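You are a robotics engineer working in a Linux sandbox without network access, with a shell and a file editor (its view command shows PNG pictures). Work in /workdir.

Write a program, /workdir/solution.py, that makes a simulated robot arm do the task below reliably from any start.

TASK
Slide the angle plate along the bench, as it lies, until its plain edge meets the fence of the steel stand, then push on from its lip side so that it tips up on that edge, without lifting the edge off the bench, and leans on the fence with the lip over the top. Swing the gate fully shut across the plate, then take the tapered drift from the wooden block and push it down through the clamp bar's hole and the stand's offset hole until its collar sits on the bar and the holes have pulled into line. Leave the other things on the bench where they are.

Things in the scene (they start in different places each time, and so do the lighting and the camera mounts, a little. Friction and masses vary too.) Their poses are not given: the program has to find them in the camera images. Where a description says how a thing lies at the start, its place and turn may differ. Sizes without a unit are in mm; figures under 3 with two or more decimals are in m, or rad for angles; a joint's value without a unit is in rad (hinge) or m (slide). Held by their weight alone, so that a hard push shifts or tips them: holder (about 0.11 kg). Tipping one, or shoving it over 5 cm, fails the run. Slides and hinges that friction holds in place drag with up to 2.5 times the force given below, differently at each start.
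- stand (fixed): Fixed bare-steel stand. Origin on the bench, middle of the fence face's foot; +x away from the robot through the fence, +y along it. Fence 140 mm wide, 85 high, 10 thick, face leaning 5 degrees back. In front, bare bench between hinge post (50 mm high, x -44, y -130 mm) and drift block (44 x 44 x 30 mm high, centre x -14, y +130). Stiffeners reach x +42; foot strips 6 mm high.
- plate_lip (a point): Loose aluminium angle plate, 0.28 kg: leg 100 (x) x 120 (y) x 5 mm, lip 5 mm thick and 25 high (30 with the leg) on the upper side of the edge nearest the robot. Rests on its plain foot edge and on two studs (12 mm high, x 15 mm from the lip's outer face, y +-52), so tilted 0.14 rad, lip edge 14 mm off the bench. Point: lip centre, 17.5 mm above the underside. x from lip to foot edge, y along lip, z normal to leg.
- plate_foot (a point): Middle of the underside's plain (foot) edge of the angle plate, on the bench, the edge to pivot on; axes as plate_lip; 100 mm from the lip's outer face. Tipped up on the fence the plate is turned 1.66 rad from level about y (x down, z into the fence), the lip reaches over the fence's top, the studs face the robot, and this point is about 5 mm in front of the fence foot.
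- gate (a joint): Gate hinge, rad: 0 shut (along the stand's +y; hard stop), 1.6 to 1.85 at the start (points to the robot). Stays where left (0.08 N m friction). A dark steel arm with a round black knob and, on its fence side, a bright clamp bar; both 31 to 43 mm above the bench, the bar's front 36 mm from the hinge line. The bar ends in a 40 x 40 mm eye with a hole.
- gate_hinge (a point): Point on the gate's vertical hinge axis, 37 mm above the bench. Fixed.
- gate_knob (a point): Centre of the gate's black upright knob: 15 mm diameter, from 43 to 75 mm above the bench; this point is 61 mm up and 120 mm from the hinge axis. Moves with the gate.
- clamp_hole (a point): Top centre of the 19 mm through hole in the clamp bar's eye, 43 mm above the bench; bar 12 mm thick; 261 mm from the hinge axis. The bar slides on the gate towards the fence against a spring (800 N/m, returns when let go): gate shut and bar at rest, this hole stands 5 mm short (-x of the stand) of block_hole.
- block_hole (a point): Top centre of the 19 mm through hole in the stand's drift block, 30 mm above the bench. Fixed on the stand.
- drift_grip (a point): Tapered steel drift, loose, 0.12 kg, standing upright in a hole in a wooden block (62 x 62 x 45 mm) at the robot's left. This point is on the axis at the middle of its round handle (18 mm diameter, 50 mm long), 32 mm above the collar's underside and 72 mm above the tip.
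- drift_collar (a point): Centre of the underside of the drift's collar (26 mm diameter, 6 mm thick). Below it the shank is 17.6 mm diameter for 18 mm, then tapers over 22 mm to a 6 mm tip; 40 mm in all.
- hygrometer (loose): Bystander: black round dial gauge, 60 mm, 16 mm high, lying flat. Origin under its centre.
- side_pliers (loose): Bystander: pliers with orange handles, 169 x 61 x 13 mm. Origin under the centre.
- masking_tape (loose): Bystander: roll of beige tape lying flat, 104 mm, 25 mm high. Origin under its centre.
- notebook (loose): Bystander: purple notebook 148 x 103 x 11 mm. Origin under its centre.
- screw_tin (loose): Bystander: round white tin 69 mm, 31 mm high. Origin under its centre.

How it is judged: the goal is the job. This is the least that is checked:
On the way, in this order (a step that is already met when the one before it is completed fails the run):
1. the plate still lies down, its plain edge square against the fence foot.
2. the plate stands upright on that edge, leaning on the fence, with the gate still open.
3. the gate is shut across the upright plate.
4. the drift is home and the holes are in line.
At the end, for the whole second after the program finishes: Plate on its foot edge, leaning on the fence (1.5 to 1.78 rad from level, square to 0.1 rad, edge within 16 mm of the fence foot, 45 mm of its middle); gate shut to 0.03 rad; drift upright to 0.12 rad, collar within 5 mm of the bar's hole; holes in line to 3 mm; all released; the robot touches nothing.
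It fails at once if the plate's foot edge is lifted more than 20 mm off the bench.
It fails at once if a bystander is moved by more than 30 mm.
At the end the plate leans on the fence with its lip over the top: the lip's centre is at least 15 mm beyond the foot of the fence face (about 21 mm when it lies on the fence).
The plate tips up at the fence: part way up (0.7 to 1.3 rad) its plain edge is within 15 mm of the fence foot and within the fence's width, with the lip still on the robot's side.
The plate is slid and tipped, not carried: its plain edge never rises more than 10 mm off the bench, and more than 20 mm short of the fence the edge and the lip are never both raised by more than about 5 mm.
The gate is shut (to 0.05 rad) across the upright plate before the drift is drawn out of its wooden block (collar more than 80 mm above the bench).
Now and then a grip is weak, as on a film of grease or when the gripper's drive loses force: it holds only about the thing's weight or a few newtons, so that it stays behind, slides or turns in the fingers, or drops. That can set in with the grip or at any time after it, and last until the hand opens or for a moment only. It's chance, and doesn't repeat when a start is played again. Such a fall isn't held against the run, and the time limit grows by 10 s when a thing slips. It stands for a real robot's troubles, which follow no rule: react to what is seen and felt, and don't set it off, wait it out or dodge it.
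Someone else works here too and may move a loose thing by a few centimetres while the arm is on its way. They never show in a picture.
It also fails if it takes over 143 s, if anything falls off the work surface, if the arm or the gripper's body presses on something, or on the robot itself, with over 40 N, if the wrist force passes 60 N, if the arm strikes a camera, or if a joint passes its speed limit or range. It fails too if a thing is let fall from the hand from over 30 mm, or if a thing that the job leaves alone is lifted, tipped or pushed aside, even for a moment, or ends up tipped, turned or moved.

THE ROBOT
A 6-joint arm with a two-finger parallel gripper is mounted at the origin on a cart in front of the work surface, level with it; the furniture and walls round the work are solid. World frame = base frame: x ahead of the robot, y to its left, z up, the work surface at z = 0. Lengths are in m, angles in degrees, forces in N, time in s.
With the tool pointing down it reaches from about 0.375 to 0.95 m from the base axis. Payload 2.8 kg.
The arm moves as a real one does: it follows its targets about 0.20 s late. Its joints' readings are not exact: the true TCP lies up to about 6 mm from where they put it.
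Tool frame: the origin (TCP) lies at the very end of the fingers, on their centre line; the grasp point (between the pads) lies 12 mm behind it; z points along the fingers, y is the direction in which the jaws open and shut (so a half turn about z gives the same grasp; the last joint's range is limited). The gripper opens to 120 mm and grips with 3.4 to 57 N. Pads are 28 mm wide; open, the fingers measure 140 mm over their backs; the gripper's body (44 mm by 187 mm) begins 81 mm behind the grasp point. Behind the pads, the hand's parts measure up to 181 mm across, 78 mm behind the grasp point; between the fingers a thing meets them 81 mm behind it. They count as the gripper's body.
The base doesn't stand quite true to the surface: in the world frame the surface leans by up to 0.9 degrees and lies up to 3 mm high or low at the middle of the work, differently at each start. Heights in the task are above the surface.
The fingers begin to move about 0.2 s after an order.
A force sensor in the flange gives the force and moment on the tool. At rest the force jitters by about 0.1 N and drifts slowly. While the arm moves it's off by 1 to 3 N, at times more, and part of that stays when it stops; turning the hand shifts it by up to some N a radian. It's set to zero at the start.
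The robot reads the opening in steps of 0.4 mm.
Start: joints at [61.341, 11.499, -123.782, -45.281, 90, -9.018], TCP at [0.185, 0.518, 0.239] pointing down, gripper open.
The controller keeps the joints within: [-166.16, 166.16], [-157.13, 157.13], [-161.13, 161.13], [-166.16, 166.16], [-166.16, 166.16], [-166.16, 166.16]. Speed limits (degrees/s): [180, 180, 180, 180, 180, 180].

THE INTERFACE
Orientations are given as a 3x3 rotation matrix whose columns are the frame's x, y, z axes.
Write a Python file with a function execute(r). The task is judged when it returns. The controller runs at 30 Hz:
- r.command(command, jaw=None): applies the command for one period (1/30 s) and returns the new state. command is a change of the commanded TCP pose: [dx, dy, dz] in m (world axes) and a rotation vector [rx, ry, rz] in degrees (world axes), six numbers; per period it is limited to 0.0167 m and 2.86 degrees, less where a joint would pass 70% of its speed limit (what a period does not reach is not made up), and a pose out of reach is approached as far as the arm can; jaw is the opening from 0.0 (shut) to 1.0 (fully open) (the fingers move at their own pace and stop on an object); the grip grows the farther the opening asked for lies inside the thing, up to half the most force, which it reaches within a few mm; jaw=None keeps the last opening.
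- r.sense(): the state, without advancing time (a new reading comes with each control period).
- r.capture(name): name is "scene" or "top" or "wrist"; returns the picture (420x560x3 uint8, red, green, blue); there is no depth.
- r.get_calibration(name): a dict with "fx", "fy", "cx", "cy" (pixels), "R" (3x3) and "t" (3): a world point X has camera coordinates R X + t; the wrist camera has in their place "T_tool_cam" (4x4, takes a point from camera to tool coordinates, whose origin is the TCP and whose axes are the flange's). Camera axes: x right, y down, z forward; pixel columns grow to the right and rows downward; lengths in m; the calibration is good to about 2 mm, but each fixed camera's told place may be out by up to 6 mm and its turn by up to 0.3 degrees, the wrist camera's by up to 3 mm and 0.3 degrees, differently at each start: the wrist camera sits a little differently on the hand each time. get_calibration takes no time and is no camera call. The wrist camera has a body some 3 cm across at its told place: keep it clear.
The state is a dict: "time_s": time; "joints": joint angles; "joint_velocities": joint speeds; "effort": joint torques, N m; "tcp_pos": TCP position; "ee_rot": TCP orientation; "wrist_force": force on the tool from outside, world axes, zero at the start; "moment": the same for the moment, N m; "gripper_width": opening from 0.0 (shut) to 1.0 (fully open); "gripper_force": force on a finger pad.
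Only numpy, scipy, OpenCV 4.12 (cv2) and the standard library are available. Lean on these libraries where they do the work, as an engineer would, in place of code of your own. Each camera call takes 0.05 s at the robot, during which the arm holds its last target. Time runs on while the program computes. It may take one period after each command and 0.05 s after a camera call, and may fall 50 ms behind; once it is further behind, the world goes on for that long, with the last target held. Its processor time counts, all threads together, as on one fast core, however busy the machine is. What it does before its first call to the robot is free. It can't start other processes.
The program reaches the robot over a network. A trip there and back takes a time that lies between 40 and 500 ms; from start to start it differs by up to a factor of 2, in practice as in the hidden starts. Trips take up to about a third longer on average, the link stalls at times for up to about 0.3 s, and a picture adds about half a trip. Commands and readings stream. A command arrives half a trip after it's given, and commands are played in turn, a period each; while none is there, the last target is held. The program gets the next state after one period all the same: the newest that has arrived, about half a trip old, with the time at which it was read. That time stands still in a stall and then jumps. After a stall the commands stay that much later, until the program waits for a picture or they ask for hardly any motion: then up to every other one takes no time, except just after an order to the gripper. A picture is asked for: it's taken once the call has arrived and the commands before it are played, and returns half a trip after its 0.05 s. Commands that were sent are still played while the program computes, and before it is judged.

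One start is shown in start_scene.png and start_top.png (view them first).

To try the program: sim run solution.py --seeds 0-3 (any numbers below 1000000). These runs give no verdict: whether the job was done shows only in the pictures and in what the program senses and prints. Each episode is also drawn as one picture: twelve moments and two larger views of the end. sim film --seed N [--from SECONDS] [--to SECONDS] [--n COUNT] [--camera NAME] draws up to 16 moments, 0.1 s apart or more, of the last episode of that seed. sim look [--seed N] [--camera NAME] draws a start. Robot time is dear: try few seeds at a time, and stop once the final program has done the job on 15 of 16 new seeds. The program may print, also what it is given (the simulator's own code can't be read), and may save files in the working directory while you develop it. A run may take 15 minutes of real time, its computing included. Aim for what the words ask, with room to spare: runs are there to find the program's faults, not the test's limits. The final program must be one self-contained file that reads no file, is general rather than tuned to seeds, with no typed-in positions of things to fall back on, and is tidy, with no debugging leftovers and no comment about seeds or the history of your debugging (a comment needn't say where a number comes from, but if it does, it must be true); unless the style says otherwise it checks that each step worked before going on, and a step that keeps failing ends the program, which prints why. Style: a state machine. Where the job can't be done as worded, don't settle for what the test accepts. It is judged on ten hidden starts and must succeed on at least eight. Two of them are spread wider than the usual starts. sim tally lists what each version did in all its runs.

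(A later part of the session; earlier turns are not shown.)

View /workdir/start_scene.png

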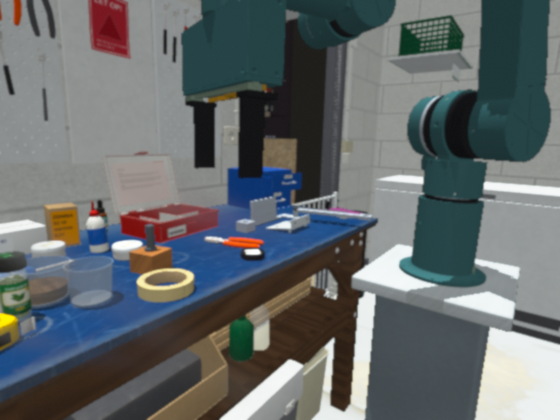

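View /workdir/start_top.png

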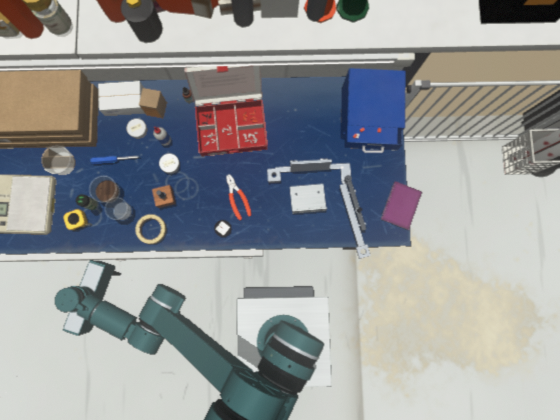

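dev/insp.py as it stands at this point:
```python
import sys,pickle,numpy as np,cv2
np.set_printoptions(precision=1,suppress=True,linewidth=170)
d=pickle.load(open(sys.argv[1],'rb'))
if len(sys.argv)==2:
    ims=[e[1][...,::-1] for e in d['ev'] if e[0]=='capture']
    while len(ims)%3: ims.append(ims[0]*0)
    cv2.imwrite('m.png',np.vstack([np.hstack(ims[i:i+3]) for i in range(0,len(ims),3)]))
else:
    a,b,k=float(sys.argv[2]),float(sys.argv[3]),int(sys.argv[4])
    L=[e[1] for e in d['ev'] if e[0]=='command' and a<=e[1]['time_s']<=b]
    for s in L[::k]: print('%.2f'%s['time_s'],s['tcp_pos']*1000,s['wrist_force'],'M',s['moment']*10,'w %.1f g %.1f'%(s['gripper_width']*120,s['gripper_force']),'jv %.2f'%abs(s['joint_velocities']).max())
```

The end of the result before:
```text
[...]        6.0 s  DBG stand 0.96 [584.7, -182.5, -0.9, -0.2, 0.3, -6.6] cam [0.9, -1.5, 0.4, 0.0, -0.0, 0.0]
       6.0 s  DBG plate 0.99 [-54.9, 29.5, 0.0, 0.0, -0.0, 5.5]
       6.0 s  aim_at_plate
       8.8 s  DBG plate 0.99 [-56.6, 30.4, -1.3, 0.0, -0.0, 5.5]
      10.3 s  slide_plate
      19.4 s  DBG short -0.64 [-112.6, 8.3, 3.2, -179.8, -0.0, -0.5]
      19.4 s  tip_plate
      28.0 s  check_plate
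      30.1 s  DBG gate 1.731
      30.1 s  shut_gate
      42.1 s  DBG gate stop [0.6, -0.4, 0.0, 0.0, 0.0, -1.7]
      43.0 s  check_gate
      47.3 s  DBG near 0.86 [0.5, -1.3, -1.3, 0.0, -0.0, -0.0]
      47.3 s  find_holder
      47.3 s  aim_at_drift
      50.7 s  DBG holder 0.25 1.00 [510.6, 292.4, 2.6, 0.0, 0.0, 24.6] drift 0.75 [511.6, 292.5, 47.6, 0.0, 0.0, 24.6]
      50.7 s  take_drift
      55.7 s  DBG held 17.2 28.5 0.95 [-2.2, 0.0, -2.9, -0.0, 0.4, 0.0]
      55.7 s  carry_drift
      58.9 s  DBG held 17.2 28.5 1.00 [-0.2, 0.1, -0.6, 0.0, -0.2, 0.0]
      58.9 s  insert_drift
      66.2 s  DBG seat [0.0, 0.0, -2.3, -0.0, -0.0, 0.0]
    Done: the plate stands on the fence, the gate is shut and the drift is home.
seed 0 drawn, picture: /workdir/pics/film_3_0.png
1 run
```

View /workdir/pics/film_3_0.png

```bash
cd /workdir; python3 dev/insp.py data/run_446924.pkl; python3 dev/insp.py data/run_446924.pkl 10 28 7; echo;python3 dev/insp.py data/run_446924.pkl 33 44 10; echo;  python3 dev/insp.py data/run_446924.pkl 51 69 7
```

View /workdir/m.png

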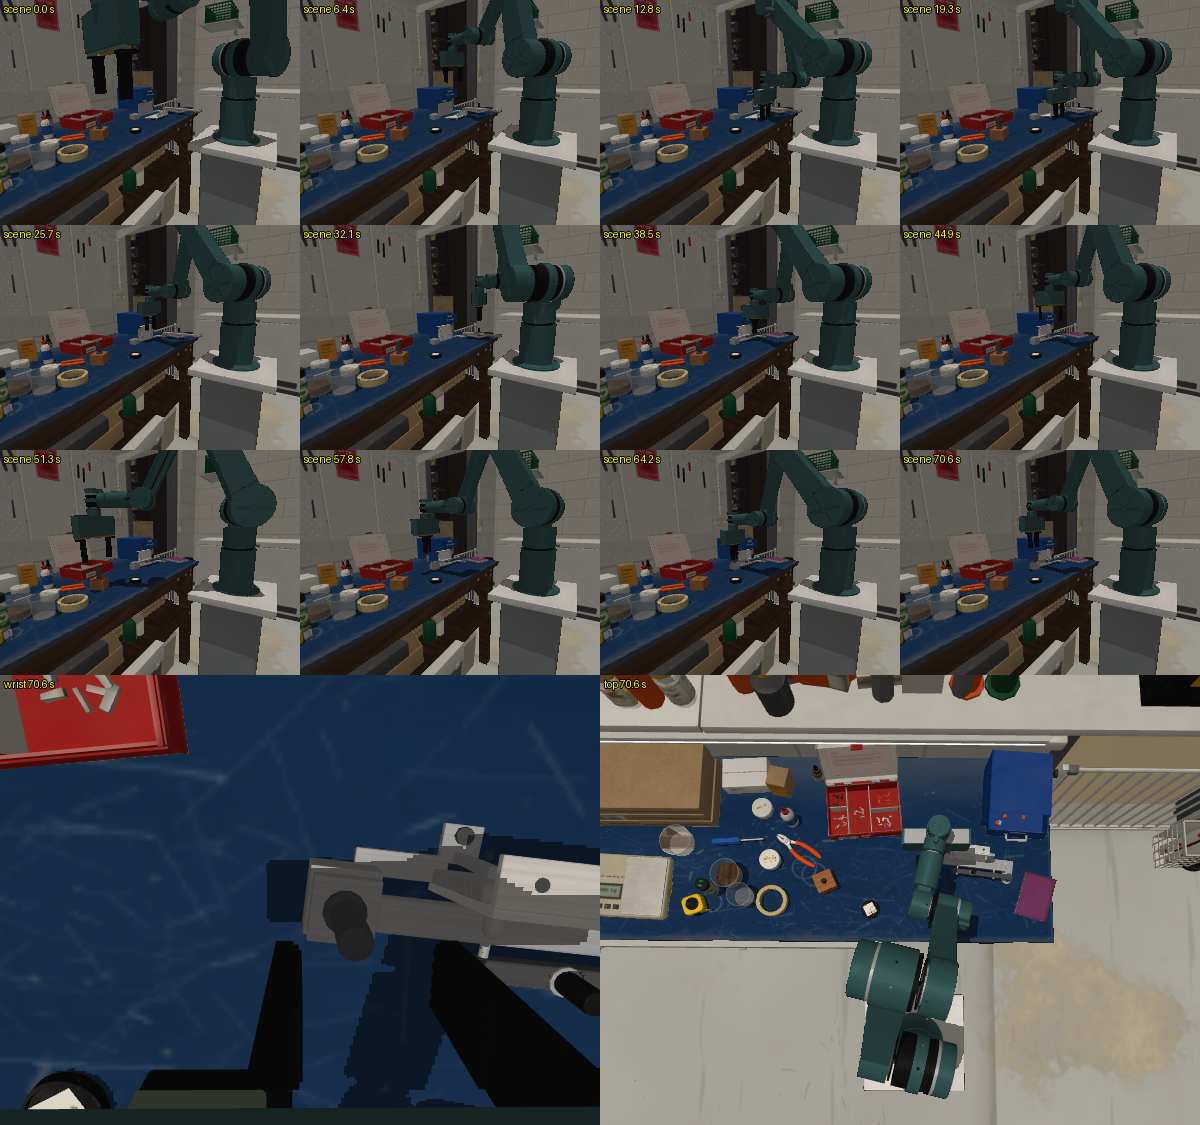

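```text
10.02 [ 432.2 -145.    77.8] [ 3.2 -3.1 -0.7] M [-1.2 -1.2 -0.5] w 86.7 g 0.0 jv 42.78
10.26 [ 411.7 -143.8   58.4] [ 3.  -4.1 -0. ] M [-1.4 -1.  -0.5] w 56.4 g 0.0 jv 15.90
10.40 [ 410.6 -143.9   51.1] [ 3.9 -3.3  0.7] M [-1.3 -1.6 -0.6] w 56.1 g 0.0 jv 17.49
10.74 [ 405.9 -141.5   19.7] [ 3.9 -4.   0. ] M [-1.1 -1.2 -0.5] w 56.1 g 0.0 jv 21.11
10.96 [ 406.6 -142.     5.6] [ 4.2 -3.7 -0.9] M [-1.2 -1.2 -0.4] w 56.1 g 0.0 jv 8.06
11.21 [ 408.6 -143.3    3.5] [ 3.  -3.7 -0.6] M [-1.4 -1.  -0.4] w 56.1 g 0.0 jv 0.60
11.43 [ 409.  -143.5    3.3] [ 2.8 -3.5 -0.5] M [-1.4 -0.9 -0.4] w 56.1 g 0.0 jv 0.23
11.65 [ 409.  -143.5    3.2] [ 2.8 -3.5 -0.3] M [-1.3 -0.8 -0.4] w 56.1 g 0.0 jv 0.14
11.89 [ 409.  -143.5    3.2] [ 3.5 -4.  -0.6] M [-1.2 -1.  -0.4] w 56.1 g 0.0 jv 0.08
12.09 [ 409.  -143.5    3.2] [ 3.3 -3.7 -0.3] M [-1.3 -0.9 -0.4] w 56.1 g 0.0 jv 0.25
12.36 [ 412.  -145.3    3.6] [ 3.5 -3.5  0.5] M [-1.2 -1.1 -0.5] w 56.1 g 0.0 jv 5.35
12.60 [ 415.9 -144.6    1.5] [ 4.2 -3.4  0.1] M [-1.2 -1.2 -0.5] w 56.1 g 0.0 jv 3.58
12.82 [ 419.  -144.1    2.6] [ 3.7 -3.6 -0.5] M [-1.2 -1.3 -0.4] w 56.1 g 0.0 jv 2.15
13.07 [ 422.1 -144.7    2.9] [ 3.2 -3.3  0.1] M [-0.5  0.3 -0.3] w 56.1 g 0.4 jv 3.37
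13.30 [ 426.6 -146.1    2.9] [ 2.6 -4.3 -1.3] M [-0.9  0.5 -0.2] w 56.1 g 0.3 jv 4.64
13.43 [ 429.8 -147.2    2.9] [ 1.8 -3.  -0.6] M [-0.8  0.5 -0.2] w 56.1 g 0.3 jv 5.19
13.74 [ 438.4 -150.     2.9] [ 3.1 -3.7 -0.8] M [-0.9  0.1 -0.4] w 56.1 g 0.3 jv 5.69
14.00 [ 446.1 -152.5    2.9] [ 3.2 -3.  -0.5] M [-0.7  0.  -0.3] w 56.1 g 0.3 jv 5.96
14.22 [ 452.5 -154.5    2.9] [ 2.5 -4.  -0.9] M [-0.9  0.4 -0.3] w 56.1 g 0.3 jv 5.39
14.42 [ 458.  -156.3    2.9] [ 3.1 -3.9 -0.7] M [-0.9  0.2 -0.4] w 56.1 g 0.3 jv 4.61
14.66 [ 463.6 -158.3    2.8] [ 2.7 -3.8 -1.5] M [-1.   0.2 -0.4] w 56.1 g 0.3 jv 3.44
14.83 [ 466.6 -159.7    2.9] [ 2.5 -4.2 -0.9] M [-0.9  0.2 -0.3] w 56.1 g 0.3 jv 2.57
15.18 [ 469.2 -160.8    2.8] [ 2.2 -4.1 -0.4] M [-1.   0.4 -0.3] w 56.1 g 0.3 jv 0.50
15.38 [ 469.4 -160.9    2.9] [ 2.1 -4.4 -0.7] M [-1.2  0.4 -0.3] w 56.1 g 0.3 jv 0.23
15.63 [ 469.4 -160.9    2.8] [ 2.4 -4.3 -0.8] M [-1.   0.4 -0.3] w 56.1 g 0.3 jv 0.16
15.87 [ 469.6 -161.     2.9] [ 2.1 -4.  -0.7] M [-1.   0.5 -0.5] w 56.1 g 0.3 jv 0.15
16.10 [ 469.9 -161.1    2.9] [ 2.6 -3.8  0. ] M [-1.1  0.5 -0.4] w 56.1 g 0.4 jv 0.44
16.33 [ 470.2 -161.1    2.9] [ 1.9 -4.   0.2] M [-1.2  0.7 -0.5] w 56.1 g 0.4 jv 0.19
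16.57 [ 470.5 -161.1    2.9] [ 2.6 -3.7 -0. ] M [-1.2  0.6 -0.5] w 56.1 g 0.4 jv 0.45
16.77 [ 470.9 -161.1    2.9] [ 2.2 -3.7 -0.2] M [-1.1  0.8 -0.4] w 56.1 g 0.4 jv 0.24
17.00 [ 471.1 -161.2    2.8] [ 2.4 -4.3  0. ] M [-1.4  0.7 -0.6] w 56.1 g 0.4 jv 0.27
17.27 [ 471.5 -161.2    2.8] [ 2.5 -4.1  0. ] M [-1.3  0.7 -0.4] w 56.1 g 0.4 jv 0.14
17.48 [ 471.7 -161.3    2.8] [ 2.1 -4.3  0. ] M [-1.6  1.  -0.6] w 56.1 g 0.5 jv 0.30
17.65 [ 472.  -161.3    2.8] [ 1.8 -4.9 -0.7] M [-1.7  1.1 -0.3] w 56.1 g 0.5 jv 0.44
17.95 [ 472.6 -161.3    3. ] [ 2.3 -3.9 -1.2] M [-1.5  0.6 -0.4] w 56.1 g 0.3 jv 0.26
18.17 [ 473.  -161.4    3. ] [ 2.9 -3.7 -1.1] M [-1.2  0.3 -0.4] w 56.1 g 0.3 jv 0.29
18.38 [ 473.3 -161.4    3. ] [ 2.5 -4.3 -0.9] M [-1.4  0.3 -0.6] w 56.1 g 0.3 jv 0.30
18.66 [ 473.6 -161.5    2.9] [ 2.4 -4.3 -0.8] M [-1.2  1.3 -0.4] w 56.1 g 0.6 jv 0.18
18.91 [ 473.7 -161.5    2.8] [ 0.9 -4.1  0.7] M [-0.4  4.6 -0.6] w 56.1 g 1.5 jv 0.36
19.08 [ 473.7 -161.5    2.7] [-1.  -3.7  2.1] M [ 0.7  7.8 -0.5] w 56.1 g 2.3 jv 0.24
19.35 [ 473.8 -161.5    2.6] [-3.  -3.2  3.3] M [ 1.2 11.5 -0.5] w 56.1 g 3.3 jv 0.33
19.58 [ 473.8 -161.5    2.5] [-4.2 -2.5  5.3] M [ 2.1 14.6 -0.6] w 56.1 g 4.1 jv 0.16
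19.84 [ 473.8 -161.5    2.5] [-6.1 -1.9  7.6] M [ 2.9 18.  -0.4] w 56.1 g 5.1 jv 0.18
20.07 [ 473.8 -161.5    2.4] [-7.5 -1.6  9.3] M [ 3.7 20.3 -0.5] w 56.1 g 5.7 jv 0.20
20.28 [ 473.8 -161.5    2.4] [-7.8 -1.8  9.4] M [ 3.6 20.4 -0.5] w 56.1 g 5.7 jv 0.24
20.51 [ 473.9 -161.5    2.4] [-7.4 -1.5  9.2] M [ 3.6 20.4 -0.6] w 56.1 g 5.7 jv 0.24
20.77 [ 473.8 -161.5    2.4] [-7.5 -1.6  9.4] M [ 3.6 20.3 -0.5] w 56.1 g 5.7 jv 0.24
20.98 [ 473.8 -161.5    2.8] [-6.3 -2.4  1.8] M [ 2.7 18.5 -0.6] w 56.1 g 4.9 jv 0.47
21.17 [ 473.9 -161.5    3.6] [-4.8 -2.6 -1. ] M [ 1.6 16.  -0.6] w 56.1 g 4.2 jv 1.58
21.32 [ 474.1 -161.6    5. ] [-6.1 -1.8 -1.3] M [ 3.  18.3 -0.5] w 56.1 g 4.8 jv 1.90
21.71 [ 474.8 -161.8    9.8] [-8.6 -0.2 -1. ] M [ 6.2 23.7 -0.1] w 56.1 g 6.2 jv 3.17
21.89 [ 475.5 -162.    13. ] [-7.9 -0.9 -0.3] M [ 6.2 22.3 -0. ] w 56.1 g 5.9 jv 3.52
22.14 [ 476.7 -162.2   17.9] [-7.8 -1.2  0.4] M [ 4.8 23.1 -0.2] w 56.1 g 6.1 jv 4.18
22.37 [ 478.1 -162.5   22.9] [-6.7 -0.8  1.1] M [ 3.3 19.8 -0.3] w 56.1 g 5.2 jv 4.32
22.64 [ 480.4 -162.6   29.7] [-2.2 -4.6 -0.7] M [-1.5  9.7 -0.7] w 56.1 g 2.6 jv 3.70
22.88 [ 482.4 -162.3   34.3] [ 0.8 -3.5 -1.3] M [-2.1  4.6 -0.8] w 56.1 g 1.3 jv 5.13
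23.06 [ 484.8 -162.6   39. ] [-0.2 -5.2 -0.5] M [-2.1  5.6 -0.7] w 56.1 g 1.6 jv 5.73
23.34 [ 489.2 -163.    46.1] [ 0.4 -4.2 -0.4] M [-1.9  6.  -0.7] w 56.1 g 1.7 jv 6.29
23.57 [ 493.1 -163.5   51.6] [ 0.9 -5.  -0.5] M [-2.4  5.4 -0.9] w 56.1 g 1.6 jv 6.21
23.80 [ 497.7 -163.9   57. ] [ 1.1 -4.4 -0.4] M [-2.3  4.3 -0.8] w 56.1 g 1.3 jv 6.34
23.96 [ 501.  -164.3   60.6] [ 1.9 -4.1 -1.1] M [-2.2  3.3 -0.7] w 56.1 g 1.0 jv 6.25
24.06 [ 503.1 -164.5   62.7] [ 1.6 -4.8 -1.6] M [-2.6  2.6 -0.8] w 56.1 g 0.9 jv 6.42
24.41 [ 511.3 -165.3   69.6] [ 1.8 -4.7 -0.5] M [-2.4  1.3 -0.7] w 56.1 g 0.5 jv 5.87
24.73 [ 518.3 -166.2   73.8] [-1.2 -3.8  2.6] M [-1.2  4.9 -0.5] w 56.1 g 1.4 jv 3.56
24.94 [ 523.9 -166.8   75.5] [ 1.5 -3.8  1.4] M [-1.4  2.9 -0.6] w 56.1 g 1.0 jv 4.36
25.12 [ 529.1 -167.5   77.3] [ 1.8 -4.1  1.4] M [-1.   1.9 -0.5] w 56.1 g 0.8 jv 4.19
25.41 [ 536.4 -168.5   76.3] [ 3.  -3.6  0.9] M [-1.3  0.5 -0.6] w 56.1 g 0.4 jv 4.29
25.66 [ 542.2 -169.    73.7] [ 2.8 -3.8  0.6] M [-1.3 -0.1 -0.6] w 56.1 g 0.3 jv 4.31
25.78 [ 545.2 -169.4   72.7] [ 2.9 -3.8  1.1] M [-1.3 -0.2 -0.6] w 56.1 g 0.2 jv 4.20
26.06 [ 551.6 -170.1   70.7] [ 2.9 -4.4  0.9] M [-1.5 -0.7 -0.5] w 56.1 g 0.1 jv 3.81
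26.37 [ 558.2 -170.9   68.9] [ 3.1 -5.  -0.1] M [-1.5 -0.8 -0.5] w 56.1 g 0.0 jv 3.33
26.61 [ 562.6 -171.4   67.8] [ 3.2 -4.7 -0.2] M [-1.6 -1.  -0.5] w 56.1 g 0.0 jv 3.01
26.76 [ 565.1 -171.7   67.3] [ 3.6 -5.  -0.7] M [-1.6 -1.1 -0.5] w 56.1 g 0.0 jv 2.64
26.92 [ 567.4 -172.    66.9] [ 3.2 -4.4 -0.5] M [-1.4 -1.1 -0.5] w 56.1 g 0.0 jv 2.40
27.29 [ 571.4 -172.5   66.4] [ 4.  -4.  -0.8] M [-1.5 -1.2 -0.5] w 56.1 g 0.0 jv 1.36
27.49 [ 572.7 -172.6   66.3] [ 3.8 -3.8  0.2] M [-1.3 -1.2 -0.4] w 56.1 g 0.0 jv 0.94
27.77 [ 573.4 -172.7   66.2] [ 3.3 -3.9 -0.1] M [-1.4 -1.  -0.5] w 56.1 g 0.0 jv 0.21

33.00 [ 409.8 -340.7   57.9] [ 3.4 -2.7  0.3] M [-0.8 -1.2 -0.3] w 0.4 g 0.0 jv 10.24
33.28 [ 410.4 -341.5   53.5] [ 3.8 -2.4 -0.1] M [-0.9 -1.2 -0.5] w 0.4 g 0.0 jv 4.45
33.67 [ 407.5 -336.5   52.4] [ 4.2 -3.4  0.4] M [-1.1 -1.3 -0.4] w 0.4 g 0.0 jv 13.65
34.02 [ 405.5 -323.9   50.6] [ 3.  -5.3  2.7] M [-3.6 -1.  -0.4] w 0.4 g 0.7 jv 20.61
34.36 [ 404.3 -308.9   50.2] [ 4.2 -6.5  1.4] M [-4.2 -0.3 -0.7] w 0.4 g 0.7 jv 26.94
34.68 [ 405.2 -291.8   50.2] [ 2.8 -6.7  2. ] M [-4.   0.5 -0.6] w 0.4 g 0.7 jv 31.97
35.01 [ 409.1 -272.9   50.1] [ 2.2 -7.4  0.4] M [-4.   1.1 -0.6] w 0.4 g 0.7 jv 35.63
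35.27 [ 415.  -257.1   50. ] [ 0.8 -8.1  1.3] M [-4.   1.6 -0.7] w 0.4 g 0.7 jv 37.77
35.67 [ 427.3 -234.6   50. ] [ 2.6 -9.4  0.6] M [-6.  -0.8 -0.9] w 0.4 g 0.7 jv 38.77
36.02 [ 441.3 -216.1   50.4] [  0.9 -10.   -0.3] M [-4.3  1.7 -0.8] w 0.4 g 0.7 jv 37.68
36.28 [ 454.2 -206.1   51.2] [-0.5 -8.8 -1.9] M [-2.9  2.8 -0.9] w 0.4 g 0.7 jv 35.25
36.67 [ 474.6 -195.4   52.7] [-0.3 -8.8 -0.7] M [-2.1  3.1 -0.9] w 0.4 g 0.7 jv 30.69
37.00 [ 489.8 -189.6   52.6] [-1.  -8.2  0.4] M [-1.3  3.1 -0.8] w 0.4 g 0.7 jv 25.10
37.34 [ 503.2 -186.4   52.5] [-1.1 -8.1  1. ] M [-0.9  2.6 -0.8] w 0.4 g 0.7 jv 18.15
37.69 [ 514.1 -185.7   51.8] [-2.7 -8.6  0.7] M [-1.3  2.8 -0.9] w 0.4 g 0.6 jv 10.47
38.02 [ 518.6 -185.6   51.5] [-2.5 -8.1  0.6] M [-1.3  2.5 -0.9] w 0.4 g 0.6 jv 2.52
38.31 [ 519.1 -185.6   51.5] [-1.6 -9.   0.5] M [-1.7  2.3 -0.8] w 0.4 g 0.6 jv 0.30
38.58 [ 519.2 -185.6   51.5] [-1.7 -8.8  0.9] M [-1.7  2.3 -0.8] w 0.4 g 0.6 jv 0.15
39.02 [ 519.2 -185.6   51.4] [-1.6 -8.7  0.8] M [-1.7  2.2 -0.8] w 0.4 g 0.6 jv 0.23
39.34 [ 519.5 -185.7   51.4] [-1.9 -7.7  0.6] M [-0.9  2.5 -0.8] w 0.4 g 0.6 jv 0.78
39.62 [ 520.  -185.7   51.4] [-1.8 -8.3  0.2] M [-2.5  2.6 -0.9] w 0.4 g 0.6 jv 0.29
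40.02 [ 520.6 -185.7   51.4] [-1.9 -8.7 -0.3] M [-2.6  2.6 -0.8] w 0.4 g 0.6 jv 0.16
40.33 [ 521.  -185.8   51.4] [-1.9 -8.8 -0.8] M [-2.6  2.6 -0.9] w 0.4 g 0.6 jv 0.33
40.67 [ 521.6 -185.8   51.4] [-2.1 -7.9 -0.3] M [-2.3  2.6 -0.8] w 0.4 g 0.6 jv 0.46
40.95 [ 522.  -185.8   51.4] [-3.  -8.2 -0.4] M [-2.2  2.8 -0.8] w 0.4 g 0.6 jv 0.39
41.32 [ 522.5 -185.8   51.4] [-2.1 -8.3 -0.5] M [-2.   2.7 -0.8] w 0.4 g 0.6 jv 0.50
41.65 [ 523.1 -185.9   51.4] [-2.5 -7.9 -1.1] M [-1.4  3.  -0.7] w 0.4 g 0.7 jv 0.43
42.01 [ 523.2 -185.9   51.3] [-6.3 -6.8  2.7] M [ 1.  10.3 -0.8] w 0.4 g 2.7 jv 0.45
42.33 [ 523.2 -185.9   51.3] [-8.5 -6.3  5. ] M [ 2.3 14.8 -0.8] w 0.4 g 3.9 jv 0.17
42.68 [ 523.2 -185.9   51.2] [-12.5  -5.4   9.1] M [ 4.6 22.4 -0.7] w 0.4 g 6.0 jv 0.15
42.95 [ 523.2 -185.9   51.2] [-7.9 -7.4  7.1] M [-0.  13.5 -0.8] w 0.4 g 3.6 jv 1.17
43.27 [ 514.3 -182.9   51.9] [-1.  -9.6 -1.2] M [-2.9  0.8 -0.9] w 0.4 g 0.0 jv 11.95
43.67 [ 514.6 -184.4  118.6] [ 0.1 -9.3  0.8] M [-3.   0.3 -0.7] w 0.4 g 0.0 jv 24.47
43.96 [ 512.  -183.   132.4] [-0.4 -9.7 -0.1] M [-3.3  0.2 -0.8] w 24.7 g 0.0 jv 6.90

51.02 [498.7 298.7 135. ] [ 3.7 -4.1 -0.4] M [-1.5 -1.2 -0.5] w 120.0 g 0.0 jv 0.16
51.22 [498.7 298.7 134.9] [ 3.7 -4.1 -0.2] M [-1.5 -1.3 -0.5] w 120.0 g 0.0 jv 0.12
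51.36 [498.7 298.7 135. ] [ 3.7 -4.2 -0.5] M [-1.5 -1.1 -0.5] w 120.0 g 0.0 jv 0.14
51.73 [501.  298.7 125.5] [ 3.3 -3.   0.1] M [-0.8 -1.1 -0.4] w 89.0 g 0.0 jv 10.91
51.93 [508.7 293.9 114.3] [ 3.  -4.1 -0.9] M [-1.6 -1.3 -0.5] w 60.5 g 0.0 jv 6.80
52.15 [511.9 293.  102.2] [ 3.8 -3.6  0.5] M [-1.2 -1.2 -0.5] w 60.2 g 0.0 jv 14.07
52.39 [511.6 292.4  76.2] [ 3.4 -4.1  0.3] M [-1.4 -1.2 -0.4] w 60.2 g 0.0 jv 14.23
52.64 [511.2 292.1  64.3] [ 4.1 -4.3 -0.3] M [-1.4 -1.3 -0.5] w 60.2 g 0.0 jv 2.20
52.91 [511.7 292.3  63.8] [ 4.  -4.2 -0.3] M [-1.3 -1.3 -0.5] w 33.6 g 0.0 jv 1.23
53.13 [512.  292.4  63.9] [ 3.4 -4.   1.7] M [-1.7 -0.4 -0.3] w 17.2 g 28.5 jv 0.23
53.38 [512.1 292.4  63.9] [ 3.  -4.   2.8] M [-2.1  0.8 -0.4] w 17.2 g 28.5 jv 0.27
53.60 [512.1 292.5  63.9] [ 2.7 -4.1  3.9] M [-2.5  1.5 -0.5] w 17.2 g 28.5 jv 0.17
53.83 [512.2 292.5  63.9] [ 2.5 -4.9  3.3] M [-2.8  1.7 -0.4] w 17.2 g 28.5 jv 0.14
54.00 [512.2 292.5  63.9] [ 2.7 -4.6  3.1] M [-2.8  1.4 -0.4] w 17.2 g 28.5 jv 0.17
54.24 [511.8 292.4  70. ] [ 3.2 -3.3 -0.5] M [-1.1 -1.1 -0.4] w 17.2 g 28.5 jv 10.26
54.52 [513.1 292.9  92.5] [ 2.9 -3.4 -2.3] M [-1.4 -1.1 -0.4] w 17.2 g 28.5 jv 11.80
54.77 [512.1 292.5 110.6] [ 3.4 -3.7 -1.1] M [-1.3 -1.  -0.4] w 17.2 g 28.5 jv 10.16
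55.76 [511.3 292.3 123.2] [ 3.8 -4.3 -1.3] M [-1.4 -1.1 -0.4] w 17.2 g 28.5 jv 0.23
55.99 [511.5 292.4 123.4] [ 3.5 -3.9 -1.2] M [-1.4 -1.1 -0.5] w 17.2 g 28.5 jv 0.27
56.31 [511.5 292.4 123.4] [ 3.8 -4.5 -1.8] M [-1.6 -1.1 -0.5] w 17.2 g 28.5 jv 0.16
56.54 [515.9 285.5 125.2] [ 4.1 -2.5 -0.6] M [-0.2 -1.6 -0.3] w 17.2 g 28.5 jv 7.45
56.73 [518.4 263.3 123.2] [ 3.5 -4.  -1.2] M [-1.  -0.8 -0.4] w 17.2 g 28.5 jv 14.20
57.01 [526.7 221.  122.3] [ 2.  -2.1 -0.7] M [-0.  -0.7 -0.4] w 17.2 g 28.5 jv 14.28
57.21 [534.3 184.3 121.5] [ 2.5 -3.2 -1.3] M [-0.7 -0.9 -0.3] w 17.2 g 28.5 jv 24.04
57.45 [546.9 124.  120.3] [ 4.6 -3.  -2.7] M [-1.1 -1.3 -0.3] w 17.2 g 28.5 jv 27.15
57.63 [555.7  76.7 120.5] [ 3.  -3.1 -2.1] M [-1.2 -1.2 -0.4] w 17.2 g 28.5 jv 26.06
57.94 [570.4   5.4 121.9] [ 4.2 -3.2 -1.1] M [-1.3 -1.2 -0.5] w 17.2 g 28.5 jv 19.69
58.94 [582.3 -52.9 116.4] [ 3.4 -2.3 -1.4] M [-0.8 -1.1 -0.4] w 17.2 g 28.5 jv 0.12
59.15 [582.2 -53.  116.4] [ 3.4 -2.6 -1.4] M [-1.  -1.  -0.5] w 17.2 g 28.5 jv 0.09
59.47 [582.3 -53.1 116.4] [ 3.6 -2.7 -1.3] M [-0.9 -1.2 -0.4] w 17.2 g 28.5 jv 0.19
59.68 [582.3 -53.1 116.4] [ 3.6 -2.6 -1.5] M [-0.9 -1.2 -0.5] w 17.2 g 28.5 jv 0.37
59.89 [582.2 -53.1 116.4] [ 3.8 -3.  -2. ] M [-0.9 -1.  -0.4] w 17.2 g 28.5 jv 0.33
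60.14 [582.3 -53.1 116.4] [ 3.8 -2.8 -1.7] M [-0.9 -1.3 -0.4] w 17.2 g 28.5 jv 0.20
60.29 [581.4 -52.9 114.1] [ 3.1 -3.  -0.9] M [-1.1 -0.9 -0.4] w 17.2 g 28.5 jv 2.41
60.63 [582.7 -53.2 104.5] [ 4.  -3.4 -0.6] M [-1.3 -1.3 -0.4] w 17.2 g 28.5 jv 6.56
60.87 [583.3 -53.5  96. ] [ 4.5 -3.9 -1.1] M [-1.3 -1.3 -0.5] w 17.2 g 28.5 jv 5.28
61.06 [583.5 -53.5  90.8] [ 3.2 -4.1 -1.5] M [-1.3 -1.2 -0.5] w 17.2 g 28.5 jv 2.82
61.25 [583.7 -53.5  89.1] [ 4.  -3.8 -0.9] M [-1.4 -1.3 -0.5] w 17.2 g 28.5 jv 1.05
61.52 [583.2 -53.4  86.2] [ 3.  -3.6 -1.3] M [-1.3 -1.1 -0.4] w 17.2 g 28.5 jv 1.85
61.77 [582.4 -53.2  82. ] [ 3.7 -3.2 -1. ] M [-1.2 -1.4 -0.4] w 17.2 g 28.5 jv 2.46
62.05 [584.8 -53.8  80.1] [ 3.9 -3.6 -0.4] M [-1.1 -1.  -0.5] w 17.2 g 28.5 jv 1.75
62.25 [585.5 -53.8  78.5] [ 2.3 -4.1 -0.6] M [-1.3  1.  -0.4] w 17.2 g 28.5 jv 0.76
62.50 [586.  -53.4  78.1] [ 1.9 -4.1  0.1] M [-1.7  2.3 -0.4] w 17.2 g 28.5 jv 0.67
62.75 [586.  -53.4  76.4] [ 1.8 -4.2 -1.2] M [-1.9  2.5 -0.5] w 17.2 g 28.5 jv 1.46
62.98 [586.1 -53.4  73.8] [ 1.4 -3.5 -0.6] M [-1.7  3.1 -0.4] w 17.2 g 28.5 jv 1.96
63.19 [586.1 -53.3  71. ] [ 2.3 -3.7 -0.1] M [-1.6  3.  -0.5] w 17.2 g 28.5 jv 2.35
63.43 [586.3 -53.3  67.6] [ 1.7 -3.8 -0. ] M [-2.3  2.8 -0.5] w 17.2 g 28.5 jv 2.24
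63.67 [586.7 -53.4  64.5] [ 2.9 -4.9  0.4] M [-3.2  1.1 -0.4] w 17.2 g 28.5 jv 1.94
63.85 [586.8 -53.4  62.5] [ 3.7 -4.3 -0. ] M [-3.8 -0.8 -0.4] w 17.2 g 28.5 jv 1.64
64.14 [586.7 -53.4  60.2] [ 3.5 -4.9  0.8] M [-4.7 -2.4 -0.5] w 17.2 g 28.5 jv 0.71
64.38 [586.6 -53.4  59.7] [ 4.  -5.4  1.4] M [-4.9 -3.  -0.4] w 17.2 g 28.5 jv 0.08
64.61 [586.6 -53.4  59.7] [ 4.1 -5.8  1.7] M [-5.2 -3.1 -0.4] w 17.2 g 28.5 jv 0.26
64.85 [586.6 -53.4  59.7] [ 4.1 -5.7  1.5] M [-5.3 -3.1 -0.4] w 17.2 g 28.5 jv 0.21
65.07 [586.6 -53.4  59.5] [ 4.4 -6.3  1.1] M [-5.7 -3.8 -0.4] w 17.2 g 28.5 jv 0.28
65.32 [586.6 -53.3  59.1] [ 5.2 -6.1  0.9] M [-7.2 -4.4 -0.5] w 17.2 g 28.5 jv 1.01
65.55 [586.7 -53.3  59. ] [ 3.9 -6.1  2.9] M [-7.3 -2.2 -0.5] w 17.2 g 28.5 jv 0.33
65.77 [586.9 -53.3  58.9] [ 3.3 -6.8  4.9] M [-7.6 -0.9 -0.4] w 17.2 g 28.5 jv 0.12
65.92 [587.  -53.3  58.8] [ 3.  -7.   6.4] M [-7.5  0.4 -0.5] w 17.2 g 28.5 jv 0.33
66.23 [587.2 -53.3  58.7] [ 2.  -6.9  9. ] M [-6.8  3.1 -0.4] w 17.2 g 28.5 jv 0.27
66.41 [587.3 -53.4  58.6] [ 1.  -6.6 10.8] M [-6.4  4.9 -0.5] w 17.2 g 28.5 jv 0.33
66.67 [587.5 -53.4  58.6] [ 0.4 -6.9 11.9] M [-6.   6.1 -0.4] w 17.2 g 28.5 jv 0.43
66.90 [587.5 -53.4  58.6] [ 0.8 -6.7 11.7] M [-6.1  6.1 -0.5] w 17.2 g 28.5 jv 0.17
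67.17 [586.8 -51.8  57.4] [ 4.2 -3.5  0.4] M [-1.4 -1.5 -0.5] w 42.2 g 0.0 jv 2.86
67.39 [586.4 -51.6  57.1] [ 4.  -3.2  0.4] M [-1.1 -1.5 -0.5] w 50.1 g 0.0 jv 1.49
67.64 [586.3 -52.4  57.9] [ 3.6 -3.8 -0.2] M [-1.4 -1.3 -0.4] w 50.1 g 0.0 jv 0.75
67.84 [585.9 -52.5  64.2] [ 3.9 -3.3 -1. ] M [-1.2 -1.1 -0.4] w 50.1 g 0.0 jv 15.05
```

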